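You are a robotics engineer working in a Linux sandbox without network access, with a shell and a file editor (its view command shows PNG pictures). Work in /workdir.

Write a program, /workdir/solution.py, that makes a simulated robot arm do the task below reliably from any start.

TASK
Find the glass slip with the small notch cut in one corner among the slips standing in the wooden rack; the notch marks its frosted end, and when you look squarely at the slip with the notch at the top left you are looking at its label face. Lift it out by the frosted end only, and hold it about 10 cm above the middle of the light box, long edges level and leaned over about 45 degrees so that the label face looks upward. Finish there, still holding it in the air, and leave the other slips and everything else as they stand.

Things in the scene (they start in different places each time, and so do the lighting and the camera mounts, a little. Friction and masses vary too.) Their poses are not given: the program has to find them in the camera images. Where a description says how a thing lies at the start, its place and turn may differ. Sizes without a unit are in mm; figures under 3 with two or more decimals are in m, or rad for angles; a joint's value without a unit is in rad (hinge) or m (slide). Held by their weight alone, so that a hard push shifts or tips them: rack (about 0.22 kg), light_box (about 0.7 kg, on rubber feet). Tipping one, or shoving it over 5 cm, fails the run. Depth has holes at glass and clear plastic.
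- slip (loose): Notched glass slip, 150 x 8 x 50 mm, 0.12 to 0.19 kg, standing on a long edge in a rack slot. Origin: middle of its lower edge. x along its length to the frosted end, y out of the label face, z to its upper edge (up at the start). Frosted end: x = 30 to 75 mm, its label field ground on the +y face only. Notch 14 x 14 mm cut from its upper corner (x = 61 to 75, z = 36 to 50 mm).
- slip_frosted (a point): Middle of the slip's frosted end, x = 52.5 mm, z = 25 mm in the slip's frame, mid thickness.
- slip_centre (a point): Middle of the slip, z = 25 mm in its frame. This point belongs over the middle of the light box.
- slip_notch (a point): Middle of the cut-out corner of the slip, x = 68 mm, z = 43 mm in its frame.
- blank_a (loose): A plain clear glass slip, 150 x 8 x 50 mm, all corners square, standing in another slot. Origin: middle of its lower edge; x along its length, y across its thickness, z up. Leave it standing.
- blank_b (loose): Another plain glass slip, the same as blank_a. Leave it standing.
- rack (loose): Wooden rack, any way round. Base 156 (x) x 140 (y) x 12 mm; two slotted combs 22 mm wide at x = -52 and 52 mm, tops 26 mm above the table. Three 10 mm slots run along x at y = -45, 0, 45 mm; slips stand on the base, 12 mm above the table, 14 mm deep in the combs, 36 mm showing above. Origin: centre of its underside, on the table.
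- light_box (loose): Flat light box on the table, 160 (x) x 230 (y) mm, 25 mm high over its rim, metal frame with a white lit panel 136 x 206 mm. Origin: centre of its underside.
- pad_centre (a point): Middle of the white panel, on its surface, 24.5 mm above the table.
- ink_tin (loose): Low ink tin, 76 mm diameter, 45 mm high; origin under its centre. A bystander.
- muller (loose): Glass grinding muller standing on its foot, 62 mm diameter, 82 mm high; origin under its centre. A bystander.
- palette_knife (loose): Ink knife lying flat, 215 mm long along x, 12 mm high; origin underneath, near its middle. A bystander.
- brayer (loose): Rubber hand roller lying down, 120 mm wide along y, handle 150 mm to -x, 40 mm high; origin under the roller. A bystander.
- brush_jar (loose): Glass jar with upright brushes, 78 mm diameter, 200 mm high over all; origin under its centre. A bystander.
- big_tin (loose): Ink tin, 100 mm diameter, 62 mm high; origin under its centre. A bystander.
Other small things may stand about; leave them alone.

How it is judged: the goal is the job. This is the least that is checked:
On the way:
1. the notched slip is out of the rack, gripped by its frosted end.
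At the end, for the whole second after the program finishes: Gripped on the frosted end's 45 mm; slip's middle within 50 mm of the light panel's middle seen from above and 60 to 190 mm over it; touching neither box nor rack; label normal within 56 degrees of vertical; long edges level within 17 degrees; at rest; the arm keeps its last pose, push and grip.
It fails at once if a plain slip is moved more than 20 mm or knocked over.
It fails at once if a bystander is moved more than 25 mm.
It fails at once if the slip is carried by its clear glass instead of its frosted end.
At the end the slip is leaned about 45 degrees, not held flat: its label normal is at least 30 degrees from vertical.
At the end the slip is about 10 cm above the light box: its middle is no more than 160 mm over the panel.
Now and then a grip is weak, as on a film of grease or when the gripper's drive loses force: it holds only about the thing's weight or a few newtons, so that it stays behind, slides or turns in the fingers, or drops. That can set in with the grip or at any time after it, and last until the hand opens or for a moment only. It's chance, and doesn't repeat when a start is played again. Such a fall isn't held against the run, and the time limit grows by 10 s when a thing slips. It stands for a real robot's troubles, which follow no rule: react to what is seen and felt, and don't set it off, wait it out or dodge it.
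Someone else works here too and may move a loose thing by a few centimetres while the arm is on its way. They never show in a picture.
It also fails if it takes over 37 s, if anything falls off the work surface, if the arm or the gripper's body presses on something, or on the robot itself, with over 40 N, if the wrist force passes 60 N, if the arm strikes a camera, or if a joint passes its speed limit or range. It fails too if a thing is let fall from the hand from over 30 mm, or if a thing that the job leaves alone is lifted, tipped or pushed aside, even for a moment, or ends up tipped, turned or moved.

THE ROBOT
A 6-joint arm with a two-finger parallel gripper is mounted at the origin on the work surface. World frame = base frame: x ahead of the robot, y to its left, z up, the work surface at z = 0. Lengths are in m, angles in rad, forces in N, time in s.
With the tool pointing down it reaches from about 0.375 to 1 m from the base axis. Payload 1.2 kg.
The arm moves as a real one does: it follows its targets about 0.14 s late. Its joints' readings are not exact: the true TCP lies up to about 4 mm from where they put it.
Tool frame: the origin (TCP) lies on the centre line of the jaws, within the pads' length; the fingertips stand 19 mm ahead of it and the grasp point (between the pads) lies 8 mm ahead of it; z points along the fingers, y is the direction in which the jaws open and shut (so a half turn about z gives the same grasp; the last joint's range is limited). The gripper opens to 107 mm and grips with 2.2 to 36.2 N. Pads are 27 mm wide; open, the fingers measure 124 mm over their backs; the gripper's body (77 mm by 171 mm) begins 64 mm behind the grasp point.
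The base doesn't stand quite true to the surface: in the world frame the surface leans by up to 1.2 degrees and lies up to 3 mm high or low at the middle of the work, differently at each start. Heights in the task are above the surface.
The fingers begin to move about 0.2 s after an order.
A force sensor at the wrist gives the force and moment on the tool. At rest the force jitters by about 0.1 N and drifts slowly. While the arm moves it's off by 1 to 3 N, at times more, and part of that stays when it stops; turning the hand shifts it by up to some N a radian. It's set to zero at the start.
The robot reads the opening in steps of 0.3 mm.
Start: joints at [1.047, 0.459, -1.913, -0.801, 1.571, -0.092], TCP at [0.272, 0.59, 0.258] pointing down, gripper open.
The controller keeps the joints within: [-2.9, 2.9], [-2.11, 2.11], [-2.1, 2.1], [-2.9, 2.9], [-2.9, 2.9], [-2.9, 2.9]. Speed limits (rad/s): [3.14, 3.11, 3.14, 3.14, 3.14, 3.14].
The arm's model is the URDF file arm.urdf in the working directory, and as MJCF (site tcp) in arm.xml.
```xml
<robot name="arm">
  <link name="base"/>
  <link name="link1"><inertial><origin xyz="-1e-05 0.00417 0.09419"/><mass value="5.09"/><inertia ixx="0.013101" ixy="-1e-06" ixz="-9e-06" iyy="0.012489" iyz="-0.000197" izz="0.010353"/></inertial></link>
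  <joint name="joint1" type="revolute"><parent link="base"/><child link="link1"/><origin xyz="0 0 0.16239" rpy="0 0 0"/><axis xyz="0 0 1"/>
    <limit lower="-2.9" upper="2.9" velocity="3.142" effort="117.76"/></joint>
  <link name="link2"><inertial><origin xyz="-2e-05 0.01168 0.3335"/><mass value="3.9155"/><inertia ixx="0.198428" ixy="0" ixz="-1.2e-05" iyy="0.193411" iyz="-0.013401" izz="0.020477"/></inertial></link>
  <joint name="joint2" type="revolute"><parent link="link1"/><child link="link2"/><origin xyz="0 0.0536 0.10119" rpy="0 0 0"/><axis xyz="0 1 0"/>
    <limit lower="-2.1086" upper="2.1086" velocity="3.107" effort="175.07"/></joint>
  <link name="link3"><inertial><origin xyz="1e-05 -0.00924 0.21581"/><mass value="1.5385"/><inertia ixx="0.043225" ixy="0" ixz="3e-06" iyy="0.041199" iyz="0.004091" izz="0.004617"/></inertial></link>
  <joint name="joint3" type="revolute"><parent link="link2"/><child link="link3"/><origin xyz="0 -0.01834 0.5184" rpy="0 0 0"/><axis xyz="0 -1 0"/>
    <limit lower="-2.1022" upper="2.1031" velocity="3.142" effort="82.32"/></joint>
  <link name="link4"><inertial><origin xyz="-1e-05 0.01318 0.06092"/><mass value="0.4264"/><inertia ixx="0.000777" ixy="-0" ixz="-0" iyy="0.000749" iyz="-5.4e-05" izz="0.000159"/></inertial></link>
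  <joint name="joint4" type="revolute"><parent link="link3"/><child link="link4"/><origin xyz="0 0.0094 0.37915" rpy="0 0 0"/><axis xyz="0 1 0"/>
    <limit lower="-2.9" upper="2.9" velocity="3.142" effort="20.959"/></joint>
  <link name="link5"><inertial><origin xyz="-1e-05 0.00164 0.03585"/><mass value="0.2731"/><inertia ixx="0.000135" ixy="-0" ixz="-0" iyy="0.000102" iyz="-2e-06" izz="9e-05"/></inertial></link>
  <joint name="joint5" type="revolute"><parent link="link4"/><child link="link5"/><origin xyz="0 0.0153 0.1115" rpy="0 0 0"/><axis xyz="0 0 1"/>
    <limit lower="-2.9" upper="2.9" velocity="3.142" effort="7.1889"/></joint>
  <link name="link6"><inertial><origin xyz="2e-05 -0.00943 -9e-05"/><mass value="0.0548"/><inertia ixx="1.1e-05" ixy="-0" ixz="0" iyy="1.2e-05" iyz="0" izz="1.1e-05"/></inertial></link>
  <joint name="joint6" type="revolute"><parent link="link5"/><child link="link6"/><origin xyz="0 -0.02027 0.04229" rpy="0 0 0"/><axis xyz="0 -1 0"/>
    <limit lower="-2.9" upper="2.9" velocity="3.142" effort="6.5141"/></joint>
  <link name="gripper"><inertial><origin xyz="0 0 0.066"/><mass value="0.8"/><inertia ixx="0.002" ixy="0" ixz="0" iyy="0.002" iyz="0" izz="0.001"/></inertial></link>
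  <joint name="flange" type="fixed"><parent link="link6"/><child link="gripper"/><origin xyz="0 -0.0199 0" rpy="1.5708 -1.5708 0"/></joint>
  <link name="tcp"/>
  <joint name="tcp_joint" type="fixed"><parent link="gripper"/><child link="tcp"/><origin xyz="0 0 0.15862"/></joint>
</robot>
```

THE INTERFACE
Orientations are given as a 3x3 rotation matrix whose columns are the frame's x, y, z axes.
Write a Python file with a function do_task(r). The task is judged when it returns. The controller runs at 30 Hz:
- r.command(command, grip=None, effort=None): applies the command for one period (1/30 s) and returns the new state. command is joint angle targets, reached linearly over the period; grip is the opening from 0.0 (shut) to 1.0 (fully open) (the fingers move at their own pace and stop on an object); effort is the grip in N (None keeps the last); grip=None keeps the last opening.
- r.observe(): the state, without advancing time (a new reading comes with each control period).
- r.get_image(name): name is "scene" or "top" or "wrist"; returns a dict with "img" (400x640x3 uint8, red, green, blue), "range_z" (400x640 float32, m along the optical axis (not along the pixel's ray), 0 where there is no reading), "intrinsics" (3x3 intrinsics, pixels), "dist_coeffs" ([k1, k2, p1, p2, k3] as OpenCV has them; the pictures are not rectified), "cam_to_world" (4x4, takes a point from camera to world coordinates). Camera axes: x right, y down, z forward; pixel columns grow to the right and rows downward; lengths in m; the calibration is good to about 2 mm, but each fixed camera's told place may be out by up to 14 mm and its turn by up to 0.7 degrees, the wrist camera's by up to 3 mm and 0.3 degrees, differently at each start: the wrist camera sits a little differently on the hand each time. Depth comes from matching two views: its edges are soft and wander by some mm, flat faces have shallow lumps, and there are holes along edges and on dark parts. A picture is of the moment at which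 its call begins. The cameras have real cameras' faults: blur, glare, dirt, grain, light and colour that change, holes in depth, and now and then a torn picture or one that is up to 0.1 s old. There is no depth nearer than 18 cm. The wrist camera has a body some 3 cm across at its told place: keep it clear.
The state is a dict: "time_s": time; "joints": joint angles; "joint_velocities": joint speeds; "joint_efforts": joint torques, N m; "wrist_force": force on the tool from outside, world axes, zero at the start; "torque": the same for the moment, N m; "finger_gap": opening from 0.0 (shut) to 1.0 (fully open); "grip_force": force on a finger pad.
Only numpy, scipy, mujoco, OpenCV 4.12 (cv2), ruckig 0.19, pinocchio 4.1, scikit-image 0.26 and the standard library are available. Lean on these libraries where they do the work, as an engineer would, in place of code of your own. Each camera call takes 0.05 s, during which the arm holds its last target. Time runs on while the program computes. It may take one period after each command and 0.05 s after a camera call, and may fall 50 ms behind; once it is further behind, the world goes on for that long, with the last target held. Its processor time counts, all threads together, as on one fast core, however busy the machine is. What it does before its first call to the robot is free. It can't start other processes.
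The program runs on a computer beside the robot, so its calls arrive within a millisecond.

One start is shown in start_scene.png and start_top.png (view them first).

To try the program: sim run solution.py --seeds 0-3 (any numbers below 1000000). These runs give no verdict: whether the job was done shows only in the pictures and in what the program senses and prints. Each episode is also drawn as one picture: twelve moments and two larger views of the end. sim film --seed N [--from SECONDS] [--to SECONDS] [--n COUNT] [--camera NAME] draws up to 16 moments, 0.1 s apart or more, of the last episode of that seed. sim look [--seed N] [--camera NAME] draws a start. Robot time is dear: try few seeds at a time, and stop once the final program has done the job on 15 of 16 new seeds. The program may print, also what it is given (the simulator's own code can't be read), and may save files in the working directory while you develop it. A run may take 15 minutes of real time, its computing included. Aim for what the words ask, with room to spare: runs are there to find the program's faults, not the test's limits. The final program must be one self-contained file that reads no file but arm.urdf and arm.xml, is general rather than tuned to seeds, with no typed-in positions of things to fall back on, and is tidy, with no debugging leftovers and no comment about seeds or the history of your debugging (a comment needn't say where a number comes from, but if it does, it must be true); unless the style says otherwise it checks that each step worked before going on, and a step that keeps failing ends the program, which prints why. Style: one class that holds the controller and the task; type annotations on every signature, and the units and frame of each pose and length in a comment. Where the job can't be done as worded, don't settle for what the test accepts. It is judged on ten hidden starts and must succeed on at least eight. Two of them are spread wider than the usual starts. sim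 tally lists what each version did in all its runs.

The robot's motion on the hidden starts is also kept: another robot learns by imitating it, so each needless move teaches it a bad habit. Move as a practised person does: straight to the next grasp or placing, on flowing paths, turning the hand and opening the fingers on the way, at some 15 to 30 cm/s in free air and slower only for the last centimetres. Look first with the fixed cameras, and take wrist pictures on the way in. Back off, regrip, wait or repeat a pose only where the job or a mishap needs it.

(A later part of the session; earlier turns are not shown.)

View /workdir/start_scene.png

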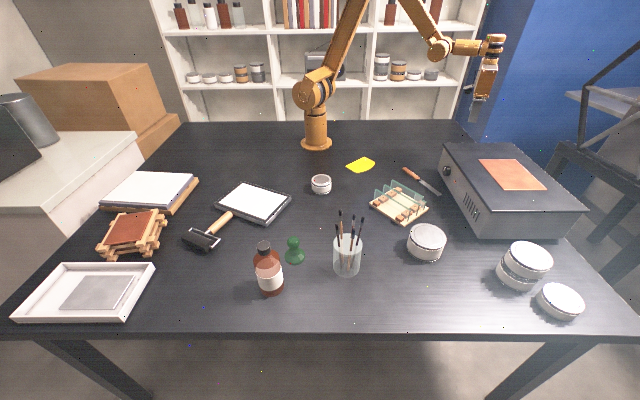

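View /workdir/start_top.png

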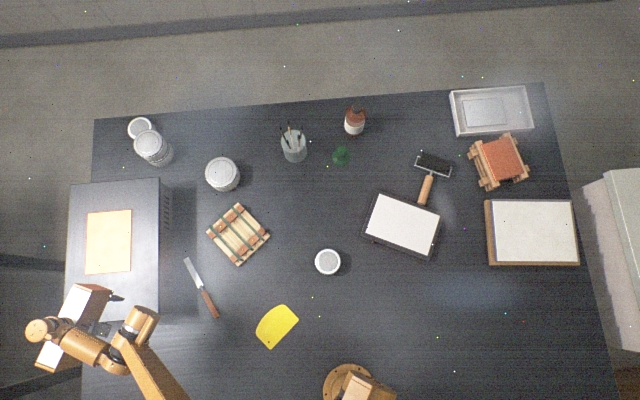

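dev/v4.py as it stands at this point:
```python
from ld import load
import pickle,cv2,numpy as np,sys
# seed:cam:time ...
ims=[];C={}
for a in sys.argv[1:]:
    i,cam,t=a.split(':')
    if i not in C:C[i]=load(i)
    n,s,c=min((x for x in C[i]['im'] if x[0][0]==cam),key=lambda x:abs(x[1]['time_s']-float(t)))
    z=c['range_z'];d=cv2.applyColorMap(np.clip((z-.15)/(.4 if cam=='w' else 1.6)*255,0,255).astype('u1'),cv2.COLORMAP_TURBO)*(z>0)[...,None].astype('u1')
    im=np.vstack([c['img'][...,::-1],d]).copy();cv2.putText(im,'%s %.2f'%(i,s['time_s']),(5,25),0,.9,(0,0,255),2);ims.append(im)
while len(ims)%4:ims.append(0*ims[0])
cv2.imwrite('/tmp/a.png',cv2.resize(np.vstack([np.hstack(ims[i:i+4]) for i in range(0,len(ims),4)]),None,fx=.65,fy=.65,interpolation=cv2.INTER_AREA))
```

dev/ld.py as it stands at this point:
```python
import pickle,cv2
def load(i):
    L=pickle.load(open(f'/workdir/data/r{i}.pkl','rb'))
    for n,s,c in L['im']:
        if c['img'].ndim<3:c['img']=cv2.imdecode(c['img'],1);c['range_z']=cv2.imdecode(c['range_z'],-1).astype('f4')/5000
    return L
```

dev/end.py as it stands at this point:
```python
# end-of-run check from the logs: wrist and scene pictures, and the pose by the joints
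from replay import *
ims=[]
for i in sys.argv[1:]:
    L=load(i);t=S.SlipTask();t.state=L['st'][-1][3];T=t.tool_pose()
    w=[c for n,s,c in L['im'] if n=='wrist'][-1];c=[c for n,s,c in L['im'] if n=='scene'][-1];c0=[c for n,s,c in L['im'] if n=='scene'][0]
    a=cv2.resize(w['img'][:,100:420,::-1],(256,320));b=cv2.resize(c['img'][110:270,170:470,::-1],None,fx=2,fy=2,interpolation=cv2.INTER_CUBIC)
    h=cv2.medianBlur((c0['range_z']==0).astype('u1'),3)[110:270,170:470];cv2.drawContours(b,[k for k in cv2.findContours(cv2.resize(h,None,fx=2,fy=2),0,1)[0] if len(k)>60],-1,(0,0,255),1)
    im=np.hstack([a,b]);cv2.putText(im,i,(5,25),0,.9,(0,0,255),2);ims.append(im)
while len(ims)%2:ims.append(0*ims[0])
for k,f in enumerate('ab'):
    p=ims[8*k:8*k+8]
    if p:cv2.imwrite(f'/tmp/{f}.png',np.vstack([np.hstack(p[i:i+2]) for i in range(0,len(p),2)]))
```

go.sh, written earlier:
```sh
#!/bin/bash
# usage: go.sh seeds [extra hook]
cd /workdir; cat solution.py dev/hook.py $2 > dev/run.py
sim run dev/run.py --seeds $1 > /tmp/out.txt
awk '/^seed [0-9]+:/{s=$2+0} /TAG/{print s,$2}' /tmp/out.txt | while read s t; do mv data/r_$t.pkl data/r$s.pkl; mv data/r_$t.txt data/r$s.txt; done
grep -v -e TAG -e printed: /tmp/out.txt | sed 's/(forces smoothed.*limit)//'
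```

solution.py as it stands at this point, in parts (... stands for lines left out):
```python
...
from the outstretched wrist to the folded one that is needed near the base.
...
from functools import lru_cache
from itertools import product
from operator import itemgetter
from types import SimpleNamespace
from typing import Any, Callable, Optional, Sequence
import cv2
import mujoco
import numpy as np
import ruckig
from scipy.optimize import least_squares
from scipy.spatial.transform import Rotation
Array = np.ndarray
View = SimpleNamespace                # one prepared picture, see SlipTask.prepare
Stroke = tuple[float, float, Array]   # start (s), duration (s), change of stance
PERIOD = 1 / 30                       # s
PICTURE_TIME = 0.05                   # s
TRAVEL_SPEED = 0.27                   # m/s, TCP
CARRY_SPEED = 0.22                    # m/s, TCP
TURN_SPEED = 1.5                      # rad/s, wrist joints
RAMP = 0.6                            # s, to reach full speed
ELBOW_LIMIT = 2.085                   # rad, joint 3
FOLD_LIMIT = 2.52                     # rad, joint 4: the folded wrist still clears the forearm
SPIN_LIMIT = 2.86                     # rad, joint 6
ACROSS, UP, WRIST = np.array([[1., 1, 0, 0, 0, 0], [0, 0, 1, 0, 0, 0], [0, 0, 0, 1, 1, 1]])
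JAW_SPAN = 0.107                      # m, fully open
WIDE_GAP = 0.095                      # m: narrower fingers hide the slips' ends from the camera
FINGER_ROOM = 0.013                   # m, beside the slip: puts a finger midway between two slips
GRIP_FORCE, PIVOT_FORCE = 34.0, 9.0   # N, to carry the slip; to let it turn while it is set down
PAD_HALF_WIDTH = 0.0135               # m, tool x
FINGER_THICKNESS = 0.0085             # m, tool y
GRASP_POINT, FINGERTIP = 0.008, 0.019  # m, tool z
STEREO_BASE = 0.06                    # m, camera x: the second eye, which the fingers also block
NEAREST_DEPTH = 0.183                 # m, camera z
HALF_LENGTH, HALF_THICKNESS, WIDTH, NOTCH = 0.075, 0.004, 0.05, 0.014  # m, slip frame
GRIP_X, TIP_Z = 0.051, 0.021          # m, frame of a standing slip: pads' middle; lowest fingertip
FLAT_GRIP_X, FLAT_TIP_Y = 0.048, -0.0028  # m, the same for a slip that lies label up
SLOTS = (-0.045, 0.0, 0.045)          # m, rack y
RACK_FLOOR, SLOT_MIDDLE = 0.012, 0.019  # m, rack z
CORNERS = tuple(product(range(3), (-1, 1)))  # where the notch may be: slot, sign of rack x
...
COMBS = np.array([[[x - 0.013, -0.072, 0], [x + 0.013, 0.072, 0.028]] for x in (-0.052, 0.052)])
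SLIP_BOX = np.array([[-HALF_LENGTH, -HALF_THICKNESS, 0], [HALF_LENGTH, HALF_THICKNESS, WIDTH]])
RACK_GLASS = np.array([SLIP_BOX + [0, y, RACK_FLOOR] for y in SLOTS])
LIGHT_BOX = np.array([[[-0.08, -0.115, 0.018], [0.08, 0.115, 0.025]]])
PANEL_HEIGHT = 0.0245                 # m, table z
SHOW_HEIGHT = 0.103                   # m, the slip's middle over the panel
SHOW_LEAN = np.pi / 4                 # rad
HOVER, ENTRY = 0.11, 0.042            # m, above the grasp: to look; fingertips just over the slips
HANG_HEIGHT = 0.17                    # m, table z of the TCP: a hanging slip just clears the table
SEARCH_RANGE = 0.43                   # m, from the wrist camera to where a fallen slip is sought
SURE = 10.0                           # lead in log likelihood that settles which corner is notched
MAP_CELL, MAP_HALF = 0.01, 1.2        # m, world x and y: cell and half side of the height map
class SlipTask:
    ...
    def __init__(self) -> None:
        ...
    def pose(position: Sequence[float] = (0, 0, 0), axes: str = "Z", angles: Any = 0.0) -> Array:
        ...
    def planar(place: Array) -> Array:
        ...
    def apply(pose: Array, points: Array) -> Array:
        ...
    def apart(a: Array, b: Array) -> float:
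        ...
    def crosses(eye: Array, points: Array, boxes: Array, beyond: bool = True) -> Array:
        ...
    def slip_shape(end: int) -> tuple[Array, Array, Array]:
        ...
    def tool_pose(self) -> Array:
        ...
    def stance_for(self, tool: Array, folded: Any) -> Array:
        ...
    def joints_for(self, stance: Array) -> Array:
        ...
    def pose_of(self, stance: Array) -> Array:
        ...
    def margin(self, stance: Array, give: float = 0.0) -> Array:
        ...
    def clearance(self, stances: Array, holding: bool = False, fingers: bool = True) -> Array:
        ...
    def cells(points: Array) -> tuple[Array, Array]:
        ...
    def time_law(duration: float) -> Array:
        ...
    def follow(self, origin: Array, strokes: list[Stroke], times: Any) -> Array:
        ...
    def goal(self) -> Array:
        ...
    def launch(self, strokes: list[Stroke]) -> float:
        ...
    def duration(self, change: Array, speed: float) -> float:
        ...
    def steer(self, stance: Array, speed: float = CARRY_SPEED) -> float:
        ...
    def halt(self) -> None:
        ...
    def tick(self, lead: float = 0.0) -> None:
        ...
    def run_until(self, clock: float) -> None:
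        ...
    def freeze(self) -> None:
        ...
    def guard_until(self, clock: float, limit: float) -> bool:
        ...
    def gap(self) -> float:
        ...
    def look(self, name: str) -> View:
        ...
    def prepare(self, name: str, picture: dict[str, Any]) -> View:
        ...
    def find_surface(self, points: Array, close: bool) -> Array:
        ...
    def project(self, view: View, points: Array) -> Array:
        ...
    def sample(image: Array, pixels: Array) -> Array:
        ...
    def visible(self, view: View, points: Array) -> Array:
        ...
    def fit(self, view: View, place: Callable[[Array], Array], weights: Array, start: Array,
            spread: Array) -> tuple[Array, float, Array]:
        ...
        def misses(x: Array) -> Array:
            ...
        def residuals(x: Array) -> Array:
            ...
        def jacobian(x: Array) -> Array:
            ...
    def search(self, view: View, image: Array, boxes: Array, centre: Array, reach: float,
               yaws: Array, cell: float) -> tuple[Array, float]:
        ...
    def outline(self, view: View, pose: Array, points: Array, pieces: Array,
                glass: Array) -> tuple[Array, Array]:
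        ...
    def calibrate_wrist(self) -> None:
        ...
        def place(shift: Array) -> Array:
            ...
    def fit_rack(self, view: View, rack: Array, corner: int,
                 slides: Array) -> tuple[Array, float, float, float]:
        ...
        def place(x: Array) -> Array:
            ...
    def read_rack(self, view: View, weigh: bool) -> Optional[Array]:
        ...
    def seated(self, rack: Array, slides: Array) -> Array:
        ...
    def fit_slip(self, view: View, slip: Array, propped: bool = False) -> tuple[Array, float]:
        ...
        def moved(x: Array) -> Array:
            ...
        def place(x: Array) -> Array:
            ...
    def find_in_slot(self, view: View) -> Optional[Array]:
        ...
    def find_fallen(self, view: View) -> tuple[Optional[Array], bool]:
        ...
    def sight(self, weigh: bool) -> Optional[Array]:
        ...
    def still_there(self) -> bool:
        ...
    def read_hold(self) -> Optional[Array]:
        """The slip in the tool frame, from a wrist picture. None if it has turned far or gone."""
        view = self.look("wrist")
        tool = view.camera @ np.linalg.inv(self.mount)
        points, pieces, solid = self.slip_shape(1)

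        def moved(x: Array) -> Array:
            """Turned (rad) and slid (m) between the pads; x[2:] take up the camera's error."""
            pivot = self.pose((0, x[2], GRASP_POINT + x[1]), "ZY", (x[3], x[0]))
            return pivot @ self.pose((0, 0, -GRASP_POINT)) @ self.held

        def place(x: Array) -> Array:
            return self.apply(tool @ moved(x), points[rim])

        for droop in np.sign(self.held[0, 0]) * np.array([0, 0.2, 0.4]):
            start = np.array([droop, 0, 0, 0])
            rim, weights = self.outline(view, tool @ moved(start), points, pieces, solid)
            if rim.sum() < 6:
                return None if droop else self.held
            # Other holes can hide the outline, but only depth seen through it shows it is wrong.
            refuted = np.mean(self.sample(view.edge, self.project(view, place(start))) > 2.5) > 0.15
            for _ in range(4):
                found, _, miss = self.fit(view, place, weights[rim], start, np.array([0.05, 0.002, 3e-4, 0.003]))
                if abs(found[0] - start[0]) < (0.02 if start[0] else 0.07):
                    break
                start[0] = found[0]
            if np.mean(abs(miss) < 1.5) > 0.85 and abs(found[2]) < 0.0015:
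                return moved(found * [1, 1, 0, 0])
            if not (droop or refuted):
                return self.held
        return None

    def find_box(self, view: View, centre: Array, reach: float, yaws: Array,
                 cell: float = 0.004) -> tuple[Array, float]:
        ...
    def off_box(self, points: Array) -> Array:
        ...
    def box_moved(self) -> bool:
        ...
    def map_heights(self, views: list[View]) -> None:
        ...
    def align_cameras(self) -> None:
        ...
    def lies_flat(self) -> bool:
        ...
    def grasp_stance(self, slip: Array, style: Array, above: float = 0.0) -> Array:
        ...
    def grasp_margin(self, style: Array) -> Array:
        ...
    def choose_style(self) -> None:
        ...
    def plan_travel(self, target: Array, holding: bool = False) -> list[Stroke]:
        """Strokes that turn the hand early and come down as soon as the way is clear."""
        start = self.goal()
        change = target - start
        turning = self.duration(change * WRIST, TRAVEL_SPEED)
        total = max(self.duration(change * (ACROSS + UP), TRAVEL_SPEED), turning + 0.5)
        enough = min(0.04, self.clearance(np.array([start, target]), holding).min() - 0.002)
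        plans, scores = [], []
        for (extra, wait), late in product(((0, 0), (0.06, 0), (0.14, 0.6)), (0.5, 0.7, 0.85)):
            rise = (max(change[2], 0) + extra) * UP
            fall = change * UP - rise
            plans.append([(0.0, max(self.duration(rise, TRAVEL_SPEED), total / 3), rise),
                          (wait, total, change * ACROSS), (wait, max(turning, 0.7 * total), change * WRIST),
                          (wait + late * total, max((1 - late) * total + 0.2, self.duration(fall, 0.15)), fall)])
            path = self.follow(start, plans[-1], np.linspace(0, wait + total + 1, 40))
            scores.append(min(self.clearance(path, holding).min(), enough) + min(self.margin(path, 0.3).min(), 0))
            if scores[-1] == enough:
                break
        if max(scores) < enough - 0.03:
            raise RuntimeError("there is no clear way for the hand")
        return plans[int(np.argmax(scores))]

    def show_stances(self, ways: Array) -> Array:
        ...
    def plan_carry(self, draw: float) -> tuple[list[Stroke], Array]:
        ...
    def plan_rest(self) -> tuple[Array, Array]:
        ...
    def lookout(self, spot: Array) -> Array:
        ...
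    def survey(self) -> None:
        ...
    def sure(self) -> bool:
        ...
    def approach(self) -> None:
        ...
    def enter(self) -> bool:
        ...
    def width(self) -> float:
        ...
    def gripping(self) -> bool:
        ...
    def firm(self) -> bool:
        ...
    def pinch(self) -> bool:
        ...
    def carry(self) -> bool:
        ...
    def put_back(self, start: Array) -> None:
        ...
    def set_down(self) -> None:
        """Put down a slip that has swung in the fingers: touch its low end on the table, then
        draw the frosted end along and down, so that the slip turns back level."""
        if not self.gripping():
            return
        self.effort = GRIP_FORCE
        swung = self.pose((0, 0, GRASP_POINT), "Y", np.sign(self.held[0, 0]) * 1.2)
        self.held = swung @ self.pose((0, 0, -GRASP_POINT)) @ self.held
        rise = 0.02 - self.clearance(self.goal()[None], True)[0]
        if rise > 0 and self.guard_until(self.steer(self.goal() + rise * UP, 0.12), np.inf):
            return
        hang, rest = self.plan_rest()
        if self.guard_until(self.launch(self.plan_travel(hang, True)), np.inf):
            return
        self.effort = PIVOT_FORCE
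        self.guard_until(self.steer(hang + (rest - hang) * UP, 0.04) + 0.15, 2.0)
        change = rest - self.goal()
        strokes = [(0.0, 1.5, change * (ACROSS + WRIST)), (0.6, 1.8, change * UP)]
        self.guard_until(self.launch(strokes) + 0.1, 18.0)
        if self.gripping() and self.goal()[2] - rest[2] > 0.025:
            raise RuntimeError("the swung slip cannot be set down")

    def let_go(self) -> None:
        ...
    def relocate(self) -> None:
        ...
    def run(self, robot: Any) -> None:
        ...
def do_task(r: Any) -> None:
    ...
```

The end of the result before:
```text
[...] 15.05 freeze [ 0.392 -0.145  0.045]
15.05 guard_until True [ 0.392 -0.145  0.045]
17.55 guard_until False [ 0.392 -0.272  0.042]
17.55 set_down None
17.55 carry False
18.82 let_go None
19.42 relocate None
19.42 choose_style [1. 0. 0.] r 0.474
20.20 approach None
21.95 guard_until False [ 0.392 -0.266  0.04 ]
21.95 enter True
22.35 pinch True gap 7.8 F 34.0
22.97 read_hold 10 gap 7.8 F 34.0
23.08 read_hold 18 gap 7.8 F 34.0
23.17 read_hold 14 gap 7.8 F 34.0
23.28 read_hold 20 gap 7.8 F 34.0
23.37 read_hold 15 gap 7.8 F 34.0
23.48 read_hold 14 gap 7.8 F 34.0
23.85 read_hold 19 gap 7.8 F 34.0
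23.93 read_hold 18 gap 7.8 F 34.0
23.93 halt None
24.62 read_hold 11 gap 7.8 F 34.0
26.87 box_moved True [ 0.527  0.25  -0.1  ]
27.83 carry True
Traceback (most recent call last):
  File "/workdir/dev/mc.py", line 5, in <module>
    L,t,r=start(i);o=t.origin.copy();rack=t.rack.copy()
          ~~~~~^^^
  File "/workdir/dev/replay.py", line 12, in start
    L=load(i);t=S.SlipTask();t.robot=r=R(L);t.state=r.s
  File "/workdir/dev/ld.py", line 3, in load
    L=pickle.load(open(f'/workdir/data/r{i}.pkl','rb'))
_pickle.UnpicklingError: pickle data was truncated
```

```bash
cd /workdir; python dev/v4.py 8:w:7.2 8:w:22.5 8:w:23.28 8:w:27.7; python - <<'E'
import sys;sys.path.insert(0,'dev')
from ld import load;import numpy as np,cv2
for n,s,c in load(8)['im']:
    t=s['time_s']
    if n=='wrist' and (6.7<t<7.3 or 22.6<t<25 or t>27):
        h=cv2.medianBlur((c['range_z']==0).astype('u1'),5);o=[]
        for a in(20,110,190):
            r=h[a:a+25];o+=[np.median(265-r[:,265::-1].argmin(1)),np.median(265+r[:,265:].argmin(1))]
        print('%.2f'%t,np.array(o),'%.1f'%s['grip_force'])
E
```

View /tmp/a.png

```text
6.78 [221. 273. 227. 275. 232. 282.] 34.0
6.90 [221. 272. 227. 275. 232. 284.] 34.0
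7.02 [221. 273. 227. 275. 232. 286.] 34.0
7.13 [221. 272. 227. 275. 232. 278.] 34.0
7.25 [221. 272. 227. 275. 231. 279.] 34.0
22.62 [265. 265. 265. 265. 233. 278.] 34.0
22.73 [265. 265. 230. 276. 234. 278.] 34.0
22.85 [230. 265. 233. 276. 235. 278.] 34.0
22.97 [232. 276. 235. 277. 236. 278.] 34.0
23.08 [232. 276. 234. 277. 235. 278.] 34.0
23.17 [232. 276. 234. 277. 236. 278.] 34.0
23.28 [232. 276. 235. 277. 236. 278.] 34.0
23.37 [232. 276. 235. 277. 236. 278.] 34.0
23.48 [232. 276. 235. 277. 236. 278.] 34.0
23.85 [232. 276. 235. 277. 236. 278.] 34.0
23.93 [232. 276. 235. 277. 236. 278.] 34.0
24.62 [232. 276. 234. 277. 236. 278.] 34.0
24.87 [232. 276. 235. 277. 236. 278.] 34.0
27.07 [232. 276. 234. 277. 236. 278.] 34.0
27.43 [232. 276. 234. 277. 236. 278.] 34.0
27.67 [232. 276. 234. 277. 236. 278.] 34.0
```

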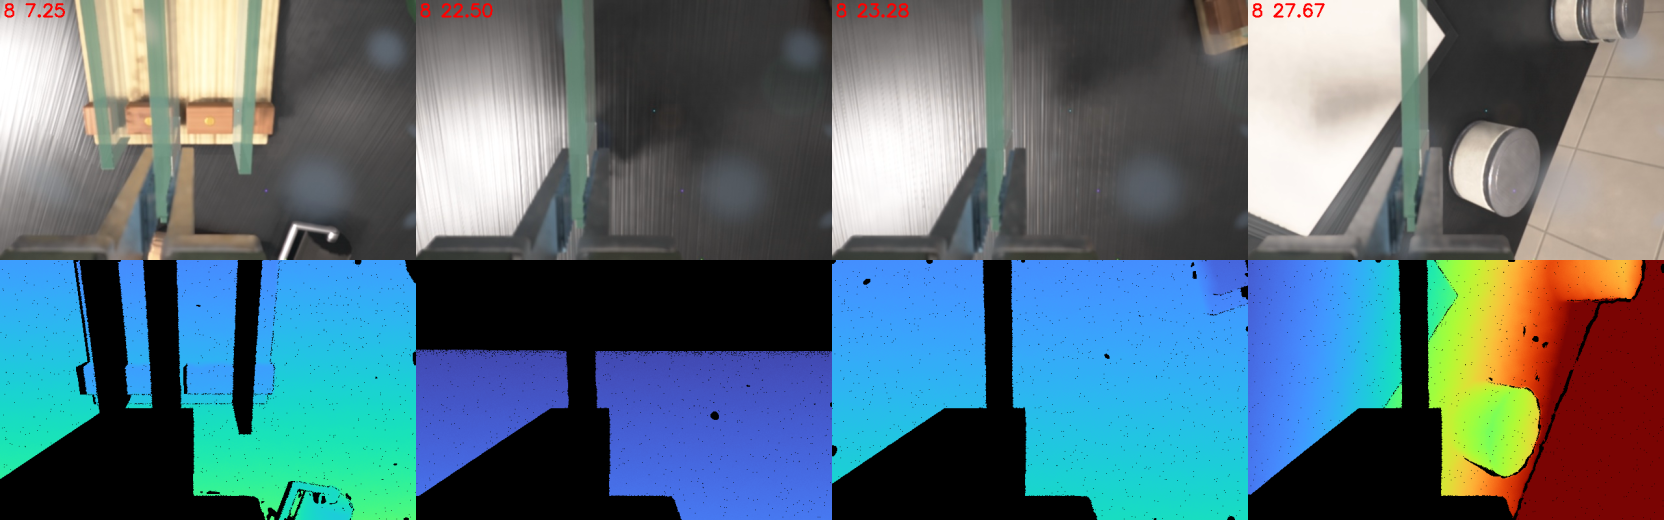

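```bash
cd /workdir; python - <<'E'
exec(open('dev/ed.py').read())
rep("self.steer(hang + (rest - hang) * UP, 0.04)","self.steer(hang - 0.07 * UP, 0.04)")
rep('''                found, _, miss = self.fit(view, place, weights[rim], start, np.array([0.05, 0.002, 3e-4, 0.003]))
''','''                found, _, miss = self.fit(view, place, weights[rim], start, spread)
''')
rep('''        for droop in np.sign''','''        spread = np.array([0.05, 0.002, 0.0003, 0.003])
        for droop in np.sign''')
rep('''            plans.append([(0.0, max(self.duration(rise''','''            falling = max((1 - late) * total + 0.2, self.duration(fall, 0.15))
            plans.append([(0.0, max(self.duration(rise''')
rep("(wait + late * total, max((1 - late) * total + 0.2, self.duration(fall, 0.15)), fall)])","(wait + late * total, falling, fall)])")
rep("enough) + min(self.margin(path, 0.3).min(), 0))","enough)\n                          + min(self.margin(path, 0.3).min(), 0))")
save()
E
export OMP_NUM_THREADS=1 OPENBLAS_NUM_THREADS=1; python dev/replay.py 2 >/dev/null && dev/go.sh 100-115 | grep -v drawn | paste -sd' ' | sed 's/seed /\nseed /g; s/  */ /g'; for i in $(seq 100 115); do echo "== $i $(grep -e 'rack scene' data/r$i.txt | cut -c25-60) $(grep -e style -e approach -e align -e 'moved True' -e halt -e freeze data/r$i.txt | paste -sd'|') maxhold $(awk '/read_hold/{print $3}' data/r$i.txt | sort -n | tail -1) none $(grep -c 'hold None' data/r$i.txt)" | sed 's/  */ /g'; done; python dev/end.py $(seq 100 115)
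```

View /tmp/a.png

View /tmp/b.png

```text

seed 100: ran (16.33 s, 0.28 s of it while the program computed) peaks : {'wrist_N': 2.55, 'joint_speed': 0.19} Try 1: the slip slid in the fingers. Holding the slip over the light box. 
seed 101: ran (11.02 s, 0.16 s of it while the program computed) peaks : {'wrist_N': 2.01, 'joint_speed': 0.63} Holding the slip over the light box. 
seed 102: ran (11.98 s, 0.17 s of it while the program computed) peaks : {'wrist_N': 2.22, 'joint_speed': 0.18}; upsets: ['light_box was moved 26 mm at 8.9 s'] Holding the slip over the light box. 
seed 103: ran (12.07 s, 0.18 s of it while the program computed) peaks : {'wrist_N': 2.82, 'joint_speed': 0.58}; upsets: ['light_box was moved 18 mm at 8.9 s'] Holding the slip over the light box. 
seed 104: ran (10.7 s, 0.17 s of it while the program computed) peaks : {'wrist_N': 1.77, 'joint_speed': 0.53} Holding the slip over the light box. 
seed 105: ran (11.56 s, 0.28 s of it while the program computed) peaks : {'wrist_N': 2.5, 'joint_speed': 0.15}; upsets: ['light_box was moved 29 mm at 8.6 s'] Holding the slip over the light box. 
seed 106: ran (12.01 s, 0.19 s of it while the program computed) peaks : {'wrist_N': 1.93, 'joint_speed': 0.17} Holding the slip over the light box. 
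seed 107: ran (12.82 s, 0.2 s of it while the program computed) peaks : {'wrist_N': 1.72, 'joint_speed': 0.15} Holding the slip over the light box. 
seed 108: ran (13.25 s, 0.18 s of it while the program computed) peaks : {'wrist_N': 2.14, 'joint_speed': 0.51}; upsets: ['light_box was moved 27 mm at 10.3 s'] Holding the slip over the light box. 
seed 109: ran (11.02 s, 0.2 s of it while the program computed) peaks : {'wrist_N': 1.87, 'joint_speed': 0.63} Holding the slip over the light box. 
seed 110: ran (12.22 s, 0.15 s of it while the program computed) peaks : {'wrist_N': 2.1, 'joint_speed': 0.41} Holding the slip over the light box. 
seed 111: ran (10.32 s, 0.13 s of it while the program computed) peaks : {'wrist_N': 1.83, 'joint_speed': 0.62} Holding the slip over the light box. 
seed 112: ran (9.72 s, 0.14 s of it while the program computed) peaks : {'wrist_N': 2.73, 'joint_speed': 0.19} Holding the slip over the light box. 
seed 113: ran (11.37 s, 0.14 s of it while the program computed) peaks : {'wrist_N': 2.08, 'joint_speed': 0.6} Holding the slip over the light box. 
seed 114: ran (10.97 s, 0.15 s of it while the program computed) peaks : {'wrist_N': 1.68, 'joint_speed': 0.64} Holding the slip over the light box. 
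seed 115: ran (11.64 s, 0.19 s of it while the program computed) peaks : {'wrist_N': 2.19, 'joint_speed': 0.64} Holding the slip over the light box. 16 run
== 100 [ -9. 0. -8. -15. -11. -13.] [ 6 0.47 choose_style [ 0. 0. -0.262] r 0.618|4.45 approach None|6.27 align_cameras [0.004 0.021 0. ]|6.85 freeze [ 0.608 -0.118 0.052]|8.72 choose_style [ 0. 0. -0.175] r 0.618|9.27 approach None maxhold 5 none 0
== 101 [-12. -12. -13. -14. -9. 0.] [55 0.42 choose_style [1. 0. 0.] r 0.559|4.12 approach None|5.93 align_cameras [-0.003 0.001 0. ] maxhold 3 none 0
== 102 [-11. 0. -10. -13. -13. -12.] [ 5 0.42 choose_style [ 0. 0. -0.436] r 0.555|4.30 approach None|6.12 align_cameras [-0.015 -0.009 0. ]|9.18 box_moved True [0.441 0.267 0.362] maxhold 2 none 0
== 103 [ -9. -11. -9. -9. -7. 0.] [39 0.42 choose_style [1. 0. 0.] r 0.460|4.33 approach None|6.15 align_cameras [-0.001 -0.027 0. ]|9.22 box_moved True [ 0.563 -0.175 2.88 ] maxhold 7 none 0
== 104 [ 0. -7. -10. -7. -11. -8.] [61 0.42 choose_style [0. 0. 0.] r 0.667|2.77 approach None|4.58 align_cameras [ 0.012 -0.007 0. ] maxhold 3 none 0
== 105 [ -6. -13. -10. 0. -11. -11.] [62 0.47 choose_style [0. 3.142 0. ] r 0.699|2.83 approach None|4.65 align_cameras [-0.019 -0.017 0. ]|8.93 box_moved True [ 0.529 -0.273 0.442] maxhold 10 none 0
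== 106 [-12. -3. -8. 0. -11. -11.] [ 5 0.47 choose_style [ 0. 0. -0.262] r 0.612|4.95 approach None|6.77 align_cameras [0. 0. 0.] maxhold 3 none 0
== 107 [-14. -2. -12. 0. -11. -9.] [ 5 0.42 choose_style [ 0. 0. -0.175] r 0.636|4.77 approach None|6.58 align_cameras [0.001 0.016 0. ] maxhold 3 none 0
== 108 [ 0. -19. -20. -20. -18. -20.] [ 4 0.42 choose_style [ 1. 0. -0.087] r 0.603|5.05 approach None|6.87 align_cameras [-0.001 0.004 0. ]|10.67 box_moved True [0.639 0.176 2.568] maxhold 2 none 0
== 109 [-13. -10. -12. 0. -13. -14.] [ 4 0.47 choose_style [1. 3.142 0. ] r 0.478|4.02 approach None|5.83 align_cameras [0.005 0.017 0. ] maxhold 3 none 0
== 110 [-13. 0. -11. -9. -8. -9.] [ 6 0.42 choose_style [0. 0. 0.] r 0.680|4.33 approach None|6.15 align_cameras [0.025 0.002 0. ] maxhold 4 none 0
== 111 [ -3. -2. 0. -4. -10. -9.] [43 0.42 choose_style [1. 0. 0.] r 0.458|3.43 approach None|5.25 align_cameras [-0.003 0.014 0. ] maxhold 2 none 0
== 112 [-12. -11. -11. -13. 0. -12.] [50 0.42 choose_style [ 0. 0. -0.436] r 0.563|2.40 approach None|4.22 align_cameras [-0.005 -0.016 0. ] maxhold 6 none 0
== 113 [ -4. -15. -5. 0. -6. -9.] [54 0.42 choose_style [1. 0. 0.] r 0.562|4.48 approach None|6.30 align_cameras [-0.016 -0.008 0. ] maxhold 3 none 0
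== 114 [-17. -19. -18. -15. -16. 0.] [ 4 0.42 choose_style [1. 0. 0.] r 0.518|4.27 approach None|6.08 align_cameras [0.009 0.014 0. ] maxhold 2 none 0
== 115 [-12. -13. -12. -13. -14. 0.] [ 5 0.42 choose_style [1. 0. 0.] r 0.533|4.05 approach None|5.87 align_cameras [ 0.002 -0.003 0. ] maxhold 6 none 0
```

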